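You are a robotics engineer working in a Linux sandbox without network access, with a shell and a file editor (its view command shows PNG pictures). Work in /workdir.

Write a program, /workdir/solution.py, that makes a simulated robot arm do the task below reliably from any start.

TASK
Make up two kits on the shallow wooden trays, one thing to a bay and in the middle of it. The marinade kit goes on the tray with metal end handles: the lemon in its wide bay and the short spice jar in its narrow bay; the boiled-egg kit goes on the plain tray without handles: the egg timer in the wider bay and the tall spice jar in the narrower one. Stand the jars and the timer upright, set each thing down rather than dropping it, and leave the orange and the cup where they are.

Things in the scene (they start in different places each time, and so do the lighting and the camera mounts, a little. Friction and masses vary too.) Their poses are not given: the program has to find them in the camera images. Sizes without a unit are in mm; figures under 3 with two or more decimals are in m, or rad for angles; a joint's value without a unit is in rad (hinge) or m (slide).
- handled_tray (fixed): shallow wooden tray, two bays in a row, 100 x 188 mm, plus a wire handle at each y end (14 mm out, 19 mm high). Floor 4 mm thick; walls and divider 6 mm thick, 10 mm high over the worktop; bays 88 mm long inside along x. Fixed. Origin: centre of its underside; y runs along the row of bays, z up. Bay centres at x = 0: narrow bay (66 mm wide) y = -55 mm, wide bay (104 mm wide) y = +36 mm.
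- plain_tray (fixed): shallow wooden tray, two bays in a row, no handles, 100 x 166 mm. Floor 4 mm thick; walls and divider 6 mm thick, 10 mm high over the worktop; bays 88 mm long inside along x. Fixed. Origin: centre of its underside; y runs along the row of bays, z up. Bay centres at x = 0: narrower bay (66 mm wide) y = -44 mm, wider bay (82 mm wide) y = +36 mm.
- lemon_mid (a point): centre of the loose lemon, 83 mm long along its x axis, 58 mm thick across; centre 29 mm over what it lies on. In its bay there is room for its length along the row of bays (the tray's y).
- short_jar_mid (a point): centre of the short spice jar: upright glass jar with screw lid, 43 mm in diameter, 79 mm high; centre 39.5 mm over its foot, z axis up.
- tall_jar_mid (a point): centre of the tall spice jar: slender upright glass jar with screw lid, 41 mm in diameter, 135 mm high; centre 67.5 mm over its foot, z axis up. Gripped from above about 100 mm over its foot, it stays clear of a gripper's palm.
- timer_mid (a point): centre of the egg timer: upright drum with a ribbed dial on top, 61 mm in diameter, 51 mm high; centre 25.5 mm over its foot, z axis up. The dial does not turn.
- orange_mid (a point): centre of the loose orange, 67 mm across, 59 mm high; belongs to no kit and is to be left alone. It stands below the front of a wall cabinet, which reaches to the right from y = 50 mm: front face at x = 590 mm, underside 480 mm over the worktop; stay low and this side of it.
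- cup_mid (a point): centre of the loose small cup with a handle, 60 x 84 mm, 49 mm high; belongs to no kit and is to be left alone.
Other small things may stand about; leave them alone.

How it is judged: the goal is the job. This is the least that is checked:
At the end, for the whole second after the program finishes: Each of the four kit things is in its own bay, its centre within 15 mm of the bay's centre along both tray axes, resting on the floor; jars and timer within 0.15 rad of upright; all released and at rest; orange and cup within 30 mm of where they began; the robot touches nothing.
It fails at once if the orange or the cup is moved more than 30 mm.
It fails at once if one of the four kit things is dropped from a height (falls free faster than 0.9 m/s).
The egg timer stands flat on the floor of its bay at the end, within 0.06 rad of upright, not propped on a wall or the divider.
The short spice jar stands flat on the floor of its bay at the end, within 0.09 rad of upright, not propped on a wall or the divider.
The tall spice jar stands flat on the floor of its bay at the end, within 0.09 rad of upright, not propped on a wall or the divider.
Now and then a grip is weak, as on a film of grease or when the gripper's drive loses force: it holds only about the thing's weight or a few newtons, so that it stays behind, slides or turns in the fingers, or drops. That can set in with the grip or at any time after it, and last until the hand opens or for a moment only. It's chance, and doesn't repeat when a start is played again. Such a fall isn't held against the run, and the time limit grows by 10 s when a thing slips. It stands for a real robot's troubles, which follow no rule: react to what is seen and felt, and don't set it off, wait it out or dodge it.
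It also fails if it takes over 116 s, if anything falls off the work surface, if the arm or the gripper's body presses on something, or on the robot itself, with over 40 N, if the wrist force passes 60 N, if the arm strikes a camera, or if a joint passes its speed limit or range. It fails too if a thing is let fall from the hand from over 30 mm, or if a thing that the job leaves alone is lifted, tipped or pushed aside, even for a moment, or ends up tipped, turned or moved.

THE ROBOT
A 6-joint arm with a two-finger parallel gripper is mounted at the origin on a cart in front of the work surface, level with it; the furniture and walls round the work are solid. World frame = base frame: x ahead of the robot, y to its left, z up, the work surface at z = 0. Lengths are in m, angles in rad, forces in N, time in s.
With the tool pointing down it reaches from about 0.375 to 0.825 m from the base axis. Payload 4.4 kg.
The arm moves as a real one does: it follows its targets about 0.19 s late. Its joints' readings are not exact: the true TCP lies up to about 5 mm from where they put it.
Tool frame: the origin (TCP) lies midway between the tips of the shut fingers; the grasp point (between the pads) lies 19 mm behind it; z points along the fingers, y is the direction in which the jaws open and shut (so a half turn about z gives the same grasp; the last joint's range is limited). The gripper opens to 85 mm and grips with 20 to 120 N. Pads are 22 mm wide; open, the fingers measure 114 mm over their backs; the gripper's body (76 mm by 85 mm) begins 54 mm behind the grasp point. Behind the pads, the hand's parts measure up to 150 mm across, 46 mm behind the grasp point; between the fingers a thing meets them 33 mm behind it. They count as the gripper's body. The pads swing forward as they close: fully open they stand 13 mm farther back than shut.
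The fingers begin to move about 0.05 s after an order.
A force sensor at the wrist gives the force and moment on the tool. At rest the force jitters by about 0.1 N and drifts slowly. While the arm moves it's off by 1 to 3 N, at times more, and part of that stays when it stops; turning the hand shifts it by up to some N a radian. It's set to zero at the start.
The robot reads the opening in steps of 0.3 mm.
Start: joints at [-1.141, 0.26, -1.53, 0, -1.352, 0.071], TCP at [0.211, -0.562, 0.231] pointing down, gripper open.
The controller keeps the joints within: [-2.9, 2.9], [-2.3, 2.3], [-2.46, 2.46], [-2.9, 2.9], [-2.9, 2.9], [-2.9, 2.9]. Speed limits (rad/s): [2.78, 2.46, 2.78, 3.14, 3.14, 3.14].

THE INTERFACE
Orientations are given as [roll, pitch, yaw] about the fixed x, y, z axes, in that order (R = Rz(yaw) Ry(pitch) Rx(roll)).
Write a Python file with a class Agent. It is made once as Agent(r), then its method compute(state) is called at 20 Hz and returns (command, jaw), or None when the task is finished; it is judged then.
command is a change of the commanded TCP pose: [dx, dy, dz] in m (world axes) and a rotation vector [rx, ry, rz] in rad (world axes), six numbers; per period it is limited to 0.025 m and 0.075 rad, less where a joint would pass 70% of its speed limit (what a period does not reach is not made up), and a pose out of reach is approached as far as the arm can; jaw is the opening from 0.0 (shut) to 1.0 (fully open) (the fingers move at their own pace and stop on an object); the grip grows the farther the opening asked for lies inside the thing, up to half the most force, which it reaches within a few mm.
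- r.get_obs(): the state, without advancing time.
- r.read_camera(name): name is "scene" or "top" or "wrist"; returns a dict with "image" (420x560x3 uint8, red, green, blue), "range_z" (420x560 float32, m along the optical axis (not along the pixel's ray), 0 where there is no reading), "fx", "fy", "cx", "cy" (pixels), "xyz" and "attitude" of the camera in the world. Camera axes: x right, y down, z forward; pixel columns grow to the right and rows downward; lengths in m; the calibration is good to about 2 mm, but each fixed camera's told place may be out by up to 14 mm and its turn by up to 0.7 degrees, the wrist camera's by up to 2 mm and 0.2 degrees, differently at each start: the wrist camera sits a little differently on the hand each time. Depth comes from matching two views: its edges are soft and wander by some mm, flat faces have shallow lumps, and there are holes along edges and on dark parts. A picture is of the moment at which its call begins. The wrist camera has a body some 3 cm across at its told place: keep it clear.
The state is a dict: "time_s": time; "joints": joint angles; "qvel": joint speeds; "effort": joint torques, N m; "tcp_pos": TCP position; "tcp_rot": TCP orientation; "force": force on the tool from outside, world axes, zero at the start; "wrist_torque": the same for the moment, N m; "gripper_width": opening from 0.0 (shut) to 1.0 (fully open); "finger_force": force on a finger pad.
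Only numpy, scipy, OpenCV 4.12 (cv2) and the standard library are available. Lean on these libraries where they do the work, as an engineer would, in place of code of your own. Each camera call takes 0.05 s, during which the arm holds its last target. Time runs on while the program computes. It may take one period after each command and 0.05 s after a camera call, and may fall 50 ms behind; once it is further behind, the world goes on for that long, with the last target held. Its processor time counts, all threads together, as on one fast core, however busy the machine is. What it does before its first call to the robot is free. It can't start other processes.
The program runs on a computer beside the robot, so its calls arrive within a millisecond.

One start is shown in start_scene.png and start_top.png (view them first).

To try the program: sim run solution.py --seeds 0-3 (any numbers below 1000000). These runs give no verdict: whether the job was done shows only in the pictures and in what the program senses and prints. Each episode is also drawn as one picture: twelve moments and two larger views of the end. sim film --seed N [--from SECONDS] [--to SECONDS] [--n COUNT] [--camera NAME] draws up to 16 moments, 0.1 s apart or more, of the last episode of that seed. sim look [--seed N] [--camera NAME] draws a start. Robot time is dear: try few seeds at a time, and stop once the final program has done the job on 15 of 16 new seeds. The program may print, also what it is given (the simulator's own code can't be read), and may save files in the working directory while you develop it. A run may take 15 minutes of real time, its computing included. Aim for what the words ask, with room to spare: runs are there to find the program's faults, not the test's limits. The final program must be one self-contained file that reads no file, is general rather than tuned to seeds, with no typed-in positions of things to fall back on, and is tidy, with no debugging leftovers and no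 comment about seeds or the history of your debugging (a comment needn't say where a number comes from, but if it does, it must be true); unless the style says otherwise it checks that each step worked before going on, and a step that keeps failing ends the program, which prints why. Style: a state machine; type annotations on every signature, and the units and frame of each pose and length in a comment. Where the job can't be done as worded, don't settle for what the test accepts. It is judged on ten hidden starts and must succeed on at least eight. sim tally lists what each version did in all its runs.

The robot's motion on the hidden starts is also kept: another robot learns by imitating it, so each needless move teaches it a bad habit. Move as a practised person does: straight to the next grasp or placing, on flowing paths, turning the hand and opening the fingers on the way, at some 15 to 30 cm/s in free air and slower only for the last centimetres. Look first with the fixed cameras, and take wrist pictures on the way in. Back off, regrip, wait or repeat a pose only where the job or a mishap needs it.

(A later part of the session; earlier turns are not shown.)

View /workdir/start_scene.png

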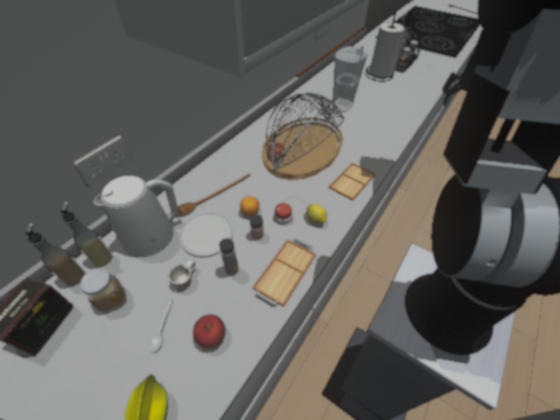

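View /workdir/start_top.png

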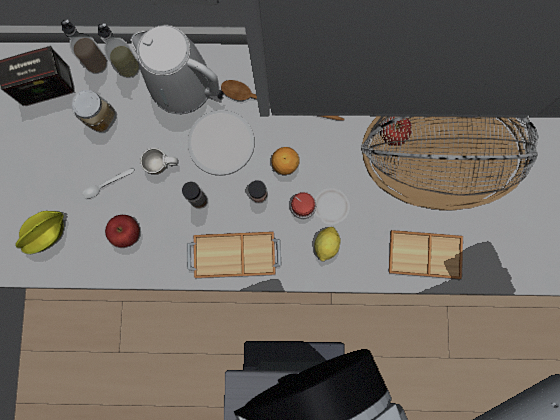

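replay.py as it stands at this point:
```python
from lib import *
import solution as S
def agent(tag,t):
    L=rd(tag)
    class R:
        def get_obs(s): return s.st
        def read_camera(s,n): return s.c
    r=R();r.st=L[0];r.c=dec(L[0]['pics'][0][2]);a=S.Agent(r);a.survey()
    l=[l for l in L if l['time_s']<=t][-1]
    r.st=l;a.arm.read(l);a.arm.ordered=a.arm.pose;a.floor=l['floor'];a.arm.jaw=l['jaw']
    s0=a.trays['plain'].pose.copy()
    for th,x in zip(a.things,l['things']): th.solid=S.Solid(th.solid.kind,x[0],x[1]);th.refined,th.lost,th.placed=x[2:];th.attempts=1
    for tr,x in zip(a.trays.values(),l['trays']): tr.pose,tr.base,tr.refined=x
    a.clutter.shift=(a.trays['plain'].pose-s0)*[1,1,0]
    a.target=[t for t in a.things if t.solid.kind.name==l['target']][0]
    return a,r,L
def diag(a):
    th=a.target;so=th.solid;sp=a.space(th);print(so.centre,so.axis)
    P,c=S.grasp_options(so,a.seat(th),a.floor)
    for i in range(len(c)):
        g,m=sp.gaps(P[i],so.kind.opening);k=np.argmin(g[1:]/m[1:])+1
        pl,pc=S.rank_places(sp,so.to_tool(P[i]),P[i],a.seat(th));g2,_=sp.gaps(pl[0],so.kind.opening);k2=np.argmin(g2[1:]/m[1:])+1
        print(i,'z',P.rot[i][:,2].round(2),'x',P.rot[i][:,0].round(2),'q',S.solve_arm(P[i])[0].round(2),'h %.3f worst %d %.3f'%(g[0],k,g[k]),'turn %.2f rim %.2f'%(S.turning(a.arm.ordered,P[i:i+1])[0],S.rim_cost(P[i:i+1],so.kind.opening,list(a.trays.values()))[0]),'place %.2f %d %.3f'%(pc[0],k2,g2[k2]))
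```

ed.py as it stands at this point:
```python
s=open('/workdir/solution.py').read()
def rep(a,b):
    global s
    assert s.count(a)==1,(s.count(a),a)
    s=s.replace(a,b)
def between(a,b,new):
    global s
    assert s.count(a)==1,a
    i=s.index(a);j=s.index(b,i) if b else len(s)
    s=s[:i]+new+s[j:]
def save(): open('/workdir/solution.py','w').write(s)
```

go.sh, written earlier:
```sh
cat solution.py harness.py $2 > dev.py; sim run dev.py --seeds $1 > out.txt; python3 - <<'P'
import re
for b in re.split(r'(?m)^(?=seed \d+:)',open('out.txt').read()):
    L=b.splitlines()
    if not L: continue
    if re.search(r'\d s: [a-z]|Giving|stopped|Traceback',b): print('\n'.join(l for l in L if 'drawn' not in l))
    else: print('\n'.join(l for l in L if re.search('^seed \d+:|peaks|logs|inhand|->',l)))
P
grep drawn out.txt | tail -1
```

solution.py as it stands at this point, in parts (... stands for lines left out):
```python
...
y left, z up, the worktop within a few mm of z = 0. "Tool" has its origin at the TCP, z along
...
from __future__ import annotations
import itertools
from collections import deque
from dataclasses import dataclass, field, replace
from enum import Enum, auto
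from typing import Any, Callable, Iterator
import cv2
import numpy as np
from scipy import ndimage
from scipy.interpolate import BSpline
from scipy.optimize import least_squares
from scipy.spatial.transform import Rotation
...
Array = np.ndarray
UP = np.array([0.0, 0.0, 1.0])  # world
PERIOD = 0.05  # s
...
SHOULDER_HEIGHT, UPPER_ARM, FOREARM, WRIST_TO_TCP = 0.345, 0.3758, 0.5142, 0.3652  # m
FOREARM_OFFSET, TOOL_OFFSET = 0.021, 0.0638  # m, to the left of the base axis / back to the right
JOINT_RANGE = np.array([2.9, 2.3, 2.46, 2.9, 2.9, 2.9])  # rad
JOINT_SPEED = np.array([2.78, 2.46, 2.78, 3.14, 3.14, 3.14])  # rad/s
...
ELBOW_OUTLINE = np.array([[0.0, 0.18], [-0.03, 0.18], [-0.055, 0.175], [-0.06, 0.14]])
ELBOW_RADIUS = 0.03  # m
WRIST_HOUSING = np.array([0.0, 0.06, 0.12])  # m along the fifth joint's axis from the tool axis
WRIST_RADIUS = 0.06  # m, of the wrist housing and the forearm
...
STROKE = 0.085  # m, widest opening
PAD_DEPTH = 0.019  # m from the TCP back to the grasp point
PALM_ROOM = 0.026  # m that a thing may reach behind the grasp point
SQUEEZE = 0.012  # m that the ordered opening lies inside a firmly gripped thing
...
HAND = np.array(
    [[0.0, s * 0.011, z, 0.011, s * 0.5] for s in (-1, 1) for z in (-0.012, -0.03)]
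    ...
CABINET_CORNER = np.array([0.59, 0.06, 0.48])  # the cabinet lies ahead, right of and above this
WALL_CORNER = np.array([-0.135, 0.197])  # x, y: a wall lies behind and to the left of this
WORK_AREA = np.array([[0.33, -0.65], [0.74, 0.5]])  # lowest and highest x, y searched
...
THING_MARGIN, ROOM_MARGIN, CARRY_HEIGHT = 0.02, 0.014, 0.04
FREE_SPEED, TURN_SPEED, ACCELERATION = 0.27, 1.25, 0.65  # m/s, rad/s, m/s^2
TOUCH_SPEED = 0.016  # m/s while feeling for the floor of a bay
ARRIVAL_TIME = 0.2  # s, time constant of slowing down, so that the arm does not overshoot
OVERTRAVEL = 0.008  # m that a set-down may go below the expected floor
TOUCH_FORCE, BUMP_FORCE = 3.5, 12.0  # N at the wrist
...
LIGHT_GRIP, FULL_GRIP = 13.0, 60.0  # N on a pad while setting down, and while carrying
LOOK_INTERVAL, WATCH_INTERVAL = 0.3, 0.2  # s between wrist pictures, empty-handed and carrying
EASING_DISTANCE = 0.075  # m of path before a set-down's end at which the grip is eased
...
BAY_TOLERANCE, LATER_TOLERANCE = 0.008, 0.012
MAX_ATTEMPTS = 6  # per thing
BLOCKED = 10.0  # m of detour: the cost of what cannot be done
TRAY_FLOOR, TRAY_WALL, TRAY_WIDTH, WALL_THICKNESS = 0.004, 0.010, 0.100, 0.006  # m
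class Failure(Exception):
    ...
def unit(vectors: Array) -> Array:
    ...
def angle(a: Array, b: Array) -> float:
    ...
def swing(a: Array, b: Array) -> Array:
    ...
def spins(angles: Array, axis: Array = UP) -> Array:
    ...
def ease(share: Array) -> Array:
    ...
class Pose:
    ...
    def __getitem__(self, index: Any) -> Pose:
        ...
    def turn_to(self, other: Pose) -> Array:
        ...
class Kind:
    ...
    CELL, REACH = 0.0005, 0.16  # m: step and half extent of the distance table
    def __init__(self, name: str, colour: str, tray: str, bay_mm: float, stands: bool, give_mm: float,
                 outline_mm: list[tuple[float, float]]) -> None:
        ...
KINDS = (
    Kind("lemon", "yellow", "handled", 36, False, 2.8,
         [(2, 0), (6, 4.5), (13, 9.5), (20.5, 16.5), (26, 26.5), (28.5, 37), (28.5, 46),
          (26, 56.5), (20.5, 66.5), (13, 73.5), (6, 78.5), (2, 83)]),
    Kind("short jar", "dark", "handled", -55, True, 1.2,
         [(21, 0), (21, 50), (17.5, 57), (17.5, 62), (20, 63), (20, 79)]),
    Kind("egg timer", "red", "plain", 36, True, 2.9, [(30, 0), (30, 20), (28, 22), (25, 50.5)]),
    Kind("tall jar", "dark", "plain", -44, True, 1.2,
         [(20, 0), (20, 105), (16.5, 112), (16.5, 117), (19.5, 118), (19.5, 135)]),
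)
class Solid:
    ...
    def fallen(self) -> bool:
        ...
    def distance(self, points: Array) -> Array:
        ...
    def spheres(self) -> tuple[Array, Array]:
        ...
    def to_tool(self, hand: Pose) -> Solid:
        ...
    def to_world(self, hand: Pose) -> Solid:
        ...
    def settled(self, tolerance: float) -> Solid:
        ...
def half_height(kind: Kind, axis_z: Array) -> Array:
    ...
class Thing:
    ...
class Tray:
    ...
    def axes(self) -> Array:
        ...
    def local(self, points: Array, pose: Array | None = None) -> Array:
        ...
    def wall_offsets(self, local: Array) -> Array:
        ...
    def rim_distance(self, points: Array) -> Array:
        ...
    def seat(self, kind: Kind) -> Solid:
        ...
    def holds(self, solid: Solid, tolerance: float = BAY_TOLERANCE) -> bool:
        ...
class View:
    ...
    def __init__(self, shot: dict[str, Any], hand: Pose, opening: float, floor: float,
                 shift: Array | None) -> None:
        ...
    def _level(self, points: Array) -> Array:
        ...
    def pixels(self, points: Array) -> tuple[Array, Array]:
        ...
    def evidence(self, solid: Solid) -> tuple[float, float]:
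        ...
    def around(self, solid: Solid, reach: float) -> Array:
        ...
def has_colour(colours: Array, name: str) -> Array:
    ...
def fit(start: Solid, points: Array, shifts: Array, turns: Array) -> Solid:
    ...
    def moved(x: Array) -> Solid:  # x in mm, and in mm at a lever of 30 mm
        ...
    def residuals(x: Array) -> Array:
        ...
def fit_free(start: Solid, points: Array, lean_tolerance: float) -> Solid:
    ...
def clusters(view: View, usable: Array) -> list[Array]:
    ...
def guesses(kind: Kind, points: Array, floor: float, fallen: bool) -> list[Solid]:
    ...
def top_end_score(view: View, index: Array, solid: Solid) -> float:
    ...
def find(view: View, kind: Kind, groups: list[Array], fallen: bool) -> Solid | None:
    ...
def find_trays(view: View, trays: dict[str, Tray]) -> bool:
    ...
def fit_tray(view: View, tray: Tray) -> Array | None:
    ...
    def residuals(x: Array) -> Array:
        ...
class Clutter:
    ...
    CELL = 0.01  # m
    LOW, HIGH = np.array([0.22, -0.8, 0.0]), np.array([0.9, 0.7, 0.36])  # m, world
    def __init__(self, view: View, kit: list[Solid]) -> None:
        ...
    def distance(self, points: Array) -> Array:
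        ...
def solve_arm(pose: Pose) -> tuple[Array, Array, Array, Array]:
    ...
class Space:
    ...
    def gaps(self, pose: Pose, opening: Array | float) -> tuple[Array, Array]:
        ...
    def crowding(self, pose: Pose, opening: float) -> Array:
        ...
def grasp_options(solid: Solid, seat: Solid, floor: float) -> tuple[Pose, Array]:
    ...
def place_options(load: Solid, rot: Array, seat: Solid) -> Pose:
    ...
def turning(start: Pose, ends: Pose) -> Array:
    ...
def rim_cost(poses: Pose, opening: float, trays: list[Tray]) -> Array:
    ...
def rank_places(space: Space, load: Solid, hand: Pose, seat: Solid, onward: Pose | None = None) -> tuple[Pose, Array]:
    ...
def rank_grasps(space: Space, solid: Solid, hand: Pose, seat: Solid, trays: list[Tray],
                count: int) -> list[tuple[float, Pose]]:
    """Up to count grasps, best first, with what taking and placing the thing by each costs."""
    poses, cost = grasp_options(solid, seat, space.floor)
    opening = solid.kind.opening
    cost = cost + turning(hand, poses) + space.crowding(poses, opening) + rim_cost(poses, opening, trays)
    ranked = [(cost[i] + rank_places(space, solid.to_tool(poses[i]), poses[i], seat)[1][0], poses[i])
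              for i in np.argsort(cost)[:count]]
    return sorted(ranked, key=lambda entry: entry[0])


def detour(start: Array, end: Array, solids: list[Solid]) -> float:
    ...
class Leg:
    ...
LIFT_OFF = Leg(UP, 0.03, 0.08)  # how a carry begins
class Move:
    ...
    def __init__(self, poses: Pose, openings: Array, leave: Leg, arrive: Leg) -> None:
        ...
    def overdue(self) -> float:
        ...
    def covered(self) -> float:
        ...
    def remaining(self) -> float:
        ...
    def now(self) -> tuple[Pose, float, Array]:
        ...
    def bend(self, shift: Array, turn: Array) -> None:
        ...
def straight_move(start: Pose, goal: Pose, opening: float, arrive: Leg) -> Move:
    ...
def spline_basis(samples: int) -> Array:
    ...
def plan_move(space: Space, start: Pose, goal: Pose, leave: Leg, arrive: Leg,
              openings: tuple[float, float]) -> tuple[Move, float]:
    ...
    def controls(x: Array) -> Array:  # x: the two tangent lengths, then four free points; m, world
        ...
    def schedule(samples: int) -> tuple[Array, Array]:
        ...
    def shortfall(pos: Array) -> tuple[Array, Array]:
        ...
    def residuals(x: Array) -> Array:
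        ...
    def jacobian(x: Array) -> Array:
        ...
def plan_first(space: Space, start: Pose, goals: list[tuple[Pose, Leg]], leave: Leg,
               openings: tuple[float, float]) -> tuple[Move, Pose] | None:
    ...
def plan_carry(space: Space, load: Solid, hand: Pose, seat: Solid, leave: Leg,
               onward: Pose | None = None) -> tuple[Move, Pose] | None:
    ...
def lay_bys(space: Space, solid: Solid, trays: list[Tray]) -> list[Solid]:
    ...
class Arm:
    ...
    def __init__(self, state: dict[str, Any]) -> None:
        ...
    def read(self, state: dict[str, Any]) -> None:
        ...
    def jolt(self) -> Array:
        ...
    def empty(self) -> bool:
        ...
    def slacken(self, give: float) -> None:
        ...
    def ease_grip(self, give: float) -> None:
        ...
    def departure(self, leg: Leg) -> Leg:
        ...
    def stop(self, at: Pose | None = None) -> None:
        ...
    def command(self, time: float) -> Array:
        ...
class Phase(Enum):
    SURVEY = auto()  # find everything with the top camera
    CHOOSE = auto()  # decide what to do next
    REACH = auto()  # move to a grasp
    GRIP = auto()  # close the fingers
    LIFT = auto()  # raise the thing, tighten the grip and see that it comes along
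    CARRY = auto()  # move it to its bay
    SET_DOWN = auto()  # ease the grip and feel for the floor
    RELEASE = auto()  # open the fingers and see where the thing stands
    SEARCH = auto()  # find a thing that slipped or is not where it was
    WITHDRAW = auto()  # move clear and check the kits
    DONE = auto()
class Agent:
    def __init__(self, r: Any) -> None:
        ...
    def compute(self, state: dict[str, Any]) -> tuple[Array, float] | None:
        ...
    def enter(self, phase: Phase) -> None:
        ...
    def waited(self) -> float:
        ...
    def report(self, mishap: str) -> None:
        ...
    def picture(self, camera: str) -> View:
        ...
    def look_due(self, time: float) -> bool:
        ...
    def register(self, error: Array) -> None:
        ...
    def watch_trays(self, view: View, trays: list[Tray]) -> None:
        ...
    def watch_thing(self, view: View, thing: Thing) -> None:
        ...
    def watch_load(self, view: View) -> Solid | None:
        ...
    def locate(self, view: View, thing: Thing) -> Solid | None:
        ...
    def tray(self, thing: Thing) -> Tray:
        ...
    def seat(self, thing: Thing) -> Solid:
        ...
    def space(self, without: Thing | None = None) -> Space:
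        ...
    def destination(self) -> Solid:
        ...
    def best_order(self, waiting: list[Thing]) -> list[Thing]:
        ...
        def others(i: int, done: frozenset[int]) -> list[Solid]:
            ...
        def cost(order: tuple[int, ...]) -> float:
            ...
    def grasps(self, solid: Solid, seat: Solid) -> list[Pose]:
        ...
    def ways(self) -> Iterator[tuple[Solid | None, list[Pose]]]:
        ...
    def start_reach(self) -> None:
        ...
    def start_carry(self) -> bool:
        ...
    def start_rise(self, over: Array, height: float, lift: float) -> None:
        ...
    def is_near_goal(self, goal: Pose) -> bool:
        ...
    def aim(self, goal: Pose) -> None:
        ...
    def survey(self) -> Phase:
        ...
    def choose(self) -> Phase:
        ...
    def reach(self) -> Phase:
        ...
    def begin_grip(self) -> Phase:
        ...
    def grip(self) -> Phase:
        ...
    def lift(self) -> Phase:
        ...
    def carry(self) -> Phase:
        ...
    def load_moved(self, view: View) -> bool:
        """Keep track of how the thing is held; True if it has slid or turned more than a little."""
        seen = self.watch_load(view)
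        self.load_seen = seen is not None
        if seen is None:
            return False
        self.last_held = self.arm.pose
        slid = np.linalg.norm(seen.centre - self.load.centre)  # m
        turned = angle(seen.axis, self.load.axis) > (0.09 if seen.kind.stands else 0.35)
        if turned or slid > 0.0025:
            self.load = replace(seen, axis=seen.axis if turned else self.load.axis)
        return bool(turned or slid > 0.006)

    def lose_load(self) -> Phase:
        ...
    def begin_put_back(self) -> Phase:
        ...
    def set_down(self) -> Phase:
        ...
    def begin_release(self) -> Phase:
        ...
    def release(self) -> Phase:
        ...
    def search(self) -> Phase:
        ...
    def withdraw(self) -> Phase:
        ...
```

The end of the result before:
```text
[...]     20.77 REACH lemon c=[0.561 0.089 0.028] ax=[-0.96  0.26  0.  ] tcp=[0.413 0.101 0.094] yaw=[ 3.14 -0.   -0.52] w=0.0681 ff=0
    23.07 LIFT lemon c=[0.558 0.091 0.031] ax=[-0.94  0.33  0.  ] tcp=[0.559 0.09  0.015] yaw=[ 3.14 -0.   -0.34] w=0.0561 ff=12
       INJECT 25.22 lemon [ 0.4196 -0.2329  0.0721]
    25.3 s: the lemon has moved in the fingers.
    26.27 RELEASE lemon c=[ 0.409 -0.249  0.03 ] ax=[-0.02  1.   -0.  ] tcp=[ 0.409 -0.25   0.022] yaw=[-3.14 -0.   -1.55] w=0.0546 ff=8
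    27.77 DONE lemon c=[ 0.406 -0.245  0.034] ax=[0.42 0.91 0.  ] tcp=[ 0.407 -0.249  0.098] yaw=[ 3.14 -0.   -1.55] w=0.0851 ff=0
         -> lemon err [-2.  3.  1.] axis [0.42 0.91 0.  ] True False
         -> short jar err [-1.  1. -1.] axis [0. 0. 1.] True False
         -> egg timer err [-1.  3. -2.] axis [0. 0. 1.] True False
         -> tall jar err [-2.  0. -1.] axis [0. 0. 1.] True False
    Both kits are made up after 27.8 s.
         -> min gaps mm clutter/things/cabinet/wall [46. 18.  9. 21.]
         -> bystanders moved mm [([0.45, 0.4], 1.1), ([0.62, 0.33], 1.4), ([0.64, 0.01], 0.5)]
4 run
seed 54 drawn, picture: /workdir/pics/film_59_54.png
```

```bash
cd /workdir && cat > t2.py <<'E'
from replay import *
o=[]
L=rd('36519');T=[(l['time_s'],dec(c)['image']) for l in L for n,st,c in l['pics'] if n=='top'];o+=[T[0][1],T[-1][1]]
L=rd('27847')
for t in (3,7.2,32.2,32.95):
    l=[l for l in L if l['time_s']>=t and l['pics']][0];o.append(dec(l['pics'][0][2])['image'])
cv2.imwrite('v.png',np.vstack([np.hstack(o[:3]),np.hstack(o[3:])])[...,::-1])
a,r,_=agent('27847',1)
best=[]
for l in L:
    p=S.Pose(l['tcp_pos'],S.Rotation.from_euler('xyz',l['tcp_rot']).as_matrix())
    g=a.space().gaps(p,.06)[0];best.append((g[-18:-12].min(),l['time_s'],l['phase'],l['tcp_pos'],l['cmd']))
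print(sorted(best,key=lambda x:x[0])[:3])
E
python3 t2.py
```

View /workdir/v.png

```text
[(np.float64(0.0040721409993589724), 28.1917, 'CARRY', array([0.5508, 0.0836, 0.0738]), array([0.5149, 0.059 , 0.0784])), (np.float64(0.0045733593469396705), 28.2417, 'CARRY', array([0.5468, 0.0805, 0.076 ]), array([0.5022, 0.0441, 0.0822])), (np.float64(0.007208668802078169), 28.2917, 'CARRY', array([0.5402, 0.0759, 0.077 ]), array([0.4926, 0.0274, 0.0862]))]
```

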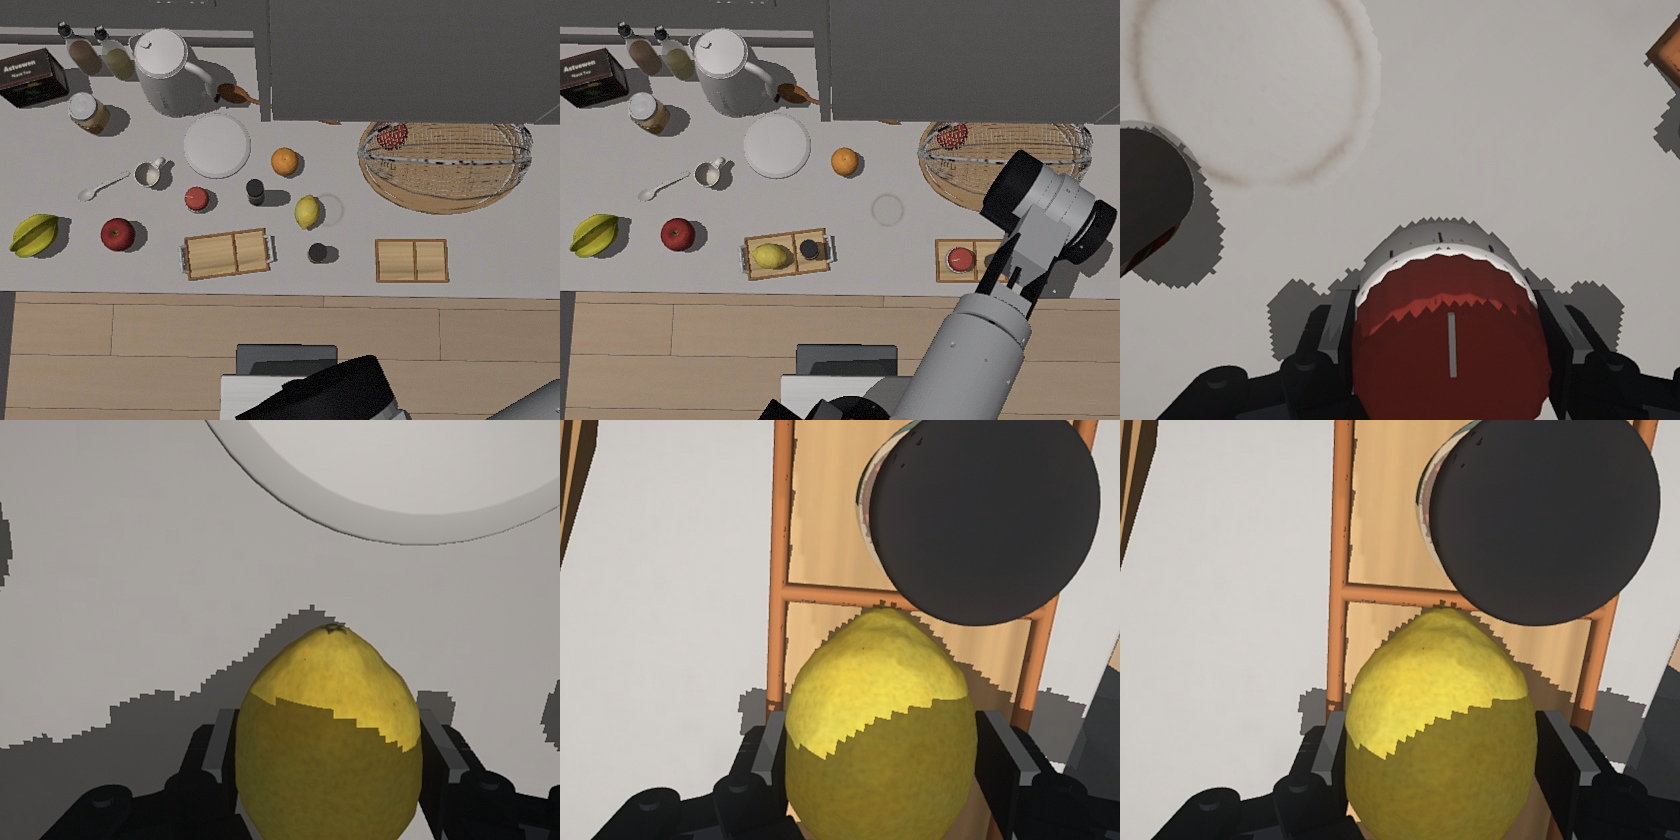

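```bash
cd /workdir && python3 - <<'E'
from ed import *
rep("(0.09 if seen.kind.stands else 0.35)","(0.09 if seen.kind.stands else 0.65)  # a lemon may rest tip down")
rep("""    cost = cost + turning(hand, poses) + space.crowding(poses, opening) + rim_cost(poses, opening, trays)
""","""    cost = cost + turning(hand, poses) + space.crowding(poses, opening) + rim_cost(poses, opening, trays)
    cost += np.minimum(space.crowding(replace(poses, pos=poses.pos + CARRY_HEIGHT * UP), opening), 0.4)
""")
save()
E
awk 'length>120' solution.py; rm logs/*; sh go.sh 53,55,56,57 inj.py 2>/dev/null | grep -v -E "LIFT|REACH|RELEASE|logs|printed"
```

```text
seed 53: ran (13.79 s, 0.59 s of it while the program computed)
  peaks (forces smoothed over 0.04 s; joint_speed as a share of its limit): {'wrist_N': 33.75, 'joint_speed': 0.28}
       INJECT 5.56 egg timer [0.4121 0.1525 0.0713]
    5.8 s: the egg timer has moved in the fingers.
       INJECT 10.78 lemon [ 0.4032 -0.2256  0.0686]
    10.9 s: the lemon has moved in the fingers.
         -> lemon err [15. 30. 11.] axis [-0.74  0.68 -0.  ] False False
    Giving up at 12.1 s: there is no clear way to fetch the lemon.
         -> min gaps mm clutter/things/cabinet/wall [64. 16. 66. 27.]
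         -> bystanders moved mm [([0.46, 0.41], 0.7), ([0.61, 0.35], 1.6), ([0.64, 0.05], 0.5)]
seed 55: ran (51.68 s, 1.07 s of it while the program computed)
  peaks (forces smoothed over 0.04 s; joint_speed as a share of its limit): {'wrist_N': 26.6, 'joint_speed': 0.52}
       INJECT 4.60 short jar [ 0.4313 -0.0786  0.0803]
    4.9 s: the short jar slipped out of the fingers.
    4.90 SEARCH short jar c=[ 0.431 -0.093  0.079] ax=[-0.01  0.    1.  ] tcp=[ 0.43 -0.14  0.09] yaw=[-3.13 -0.01 -1.31] w=0.0439 ff=0
       INJECT 8.89 tall jar [ 0.5206 -0.0354  0.0825]
    9.2 s: the tall jar slipped out of the fingers.
    9.24 SEARCH tall jar c=[ 0.527 -0.034  0.095] ax=[-0.  0.  1.] tcp=[ 0.522 -0.019  0.141] yaw=[-3.13 -0.12 -1.31] w=0.0418 ff=0
       INJECT 19.64 egg timer [0.431  0.1993 0.0696]
    19.8 s: the egg timer has moved in the fingers.
         -> egg timer err [10. -9. -2.] axis [0. 0. 1.] False False
       INJECT 29.09 lemon [ 0.4254 -0.221   0.0731]
    29.2 s: the lemon has moved in the fingers.
         -> lemon err [29. 29. 11.] axis [ 0.59  0.81 -0.  ] False False
    40.7 s: the short jar has moved in the fingers.
    45.2 s: the last look shows a thing out of place.
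    50.27 DONE lemon c=[ 0.429 -0.238  0.037] ax=[ 0.03 -1.    0.  ] tcp=[ 0.425 -0.237  0.102] yaw=[-3.14 -0.    1.49] w=0.0851 ff=0
         -> lemon err [ 2. -2.  1.] axis [ 0.03 -1.    0.  ] True False
         -> short jar err [ 1. -2. -1.] axis [0. 0. 1.] True False
         -> egg timer err [-1. -1. -2.] axis [0. 0. 1.] True False
         -> tall jar err [-1. -1. -1.] axis [0. 0. 1.] True False
    Both kits are made up after 50.3 s.
         -> min gaps mm clutter/things/cabinet/wall [26.  9.  5. 22.]
         -> bystanders moved mm [([0.46, 0.41], 0.3), ([0.63, 0.33], 1.2), ([0.63, 0.02], 0.7)]
seed 56: ran (39.43 s, 0.73 s of it while the program computed)
  peaks (forces smoothed over 0.04 s; joint_speed as a share of its limit): {'wrist_N': 37.18, 'joint_speed': 0.43}
       INJECT 4.84 egg timer [ 0.5203 -0.0142  0.0525]
    5.0 s: the egg timer has moved in the fingers.
    5.2 s: the egg timer has moved in the fingers.
    5.3 s: the egg timer slipped out of the fingers.
    5.29 SEARCH egg timer c=[ 0.517 -0.032  0.026] ax=[-0.01 -0.    1.  ] tcp=[ 0.517 -0.055  0.064] yaw=[-3.13 -0.01 -1.11] w=0.0463 ff=0
    14.3 s: the lemon slipped out of the fingers.
    14.29 SEARCH lemon c=[ 0.423 -0.079  0.031] ax=[-0.95 -0.31  0.  ] tcp=[ 0.418 -0.079  0.027] yaw=[ 3.14 -0.01 -2.83] w=0.0549 ff=0
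       INJECT 21.01 lemon [0.4237 0.1213 0.0735]
    21.3 s: the lemon has moved in the fingers.
         -> lemon err [  2. -17.  -1.] axis [ 0.08 -1.   -0.  ] False False
       INJECT 29.83 short jar [0.4391 0.0845 0.0859]
         -> short jar err [ 1.  1. 11.] axis [-0. -0.  1.] False True
    30.33 SEARCH short jar c=[0.431 0.077 0.057] ax=[-0. -0.  1.] tcp=[0.43  0.075 0.048] yaw=[-3.14 -0.    1.57] w=0.0720 ff=0
       INJECT 35.98 tall jar [ 0.4243 -0.3356  0.1113]
    38.03 DONE tall jar c=[ 0.428 -0.337  0.073] ax=[0. 0. 1.] tcp=[ 0.424 -0.338  0.176] yaw=[-3.14 -0.    1.57] w=0.0720 ff=0
         -> lemon err [ 7. -6.  0.] axis [-0.17 -0.99  0.  ] True False
         -> short jar err [ 5.  4. -2.] axis [0. 0. 1.] True False
         -> egg timer err [-2. -4. -2.] axis [0. 0. 1.] True False
         -> tall jar err [ 4. -1. -1.] axis [0. 0. 1.] True False
    Both kits are made up after 38.0 s.
         -> min gaps mm clutter/things/cabinet/wall [20. 16. 12. 23.]
         -> bystanders moved mm [([0.46, 0.4], 0.2), ([0.64, 0.32], 0.9), ([0.64, 0.03], 4.0)]
seed 57: ran (34.37 s, 0.62 s of it while the program computed)
  peaks (forces smoothed over 0.04 s; joint_speed as a share of its limit): {'wrist_N': 35.6, 'joint_speed': 0.43}
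       INJECT 5.58 lemon [0.4282 0.1472 0.0746]
    5.7 s: the lemon has moved in the fingers.
         -> lemon err [ 11. -11.   0.] axis [-0.25 -0.97  0.  ] False False
       INJECT 14.57 egg timer [ 0.4146 -0.2463  0.0702]
       INJECT 18.97 short jar [ 0.5418 -0.0112  0.0857]
    19.1 s: the short jar has moved in the fingers.
    19.3 s: the short jar slipped out of the fingers.
    19.32 SEARCH short jar c=[0.517 0.009 0.06 ] ax=[-0. -0.  1.] tcp=[0.487 0.037 0.093] yaw=[ 3.14 -0.13  0.79] w=0.0439 ff=0
       INJECT 30.87 tall jar [ 0.4216 -0.3355  0.1085]
    31.1 s: the tall jar has moved in the fingers.
    32.92 DONE tall jar c=[ 0.42  -0.339  0.075] ax=[0. 0. 1.] tcp=[ 0.422 -0.34   0.179] yaw=[-3.14 -0.    0.78] w=0.0720 ff=0
         -> lemon err [ 2. -2.  0.] axis [-0.03 -1.    0.  ] True False
         -> short jar err [ 1. -1. -1.] axis [0. 0. 1.] True False
         -> egg timer err [-1.  2. -2.] axis [0. 0. 1.] True False
         -> tall jar err [-3.  1. -1.] axis [0. 0. 1.] True False
    Both kits are made up after 32.9 s.
         -> min gaps mm clutter/things/cabinet/wall [39. 19. 14. 16.]
         -> bystanders moved mm [([0.44, 0.4], 0.9), ([0.6, 0.34], 0.8), ([0.61, 0.04], 0.4)]
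4 run
seed 57 drawn, picture: /workdir/pics/film_63_57.png
```

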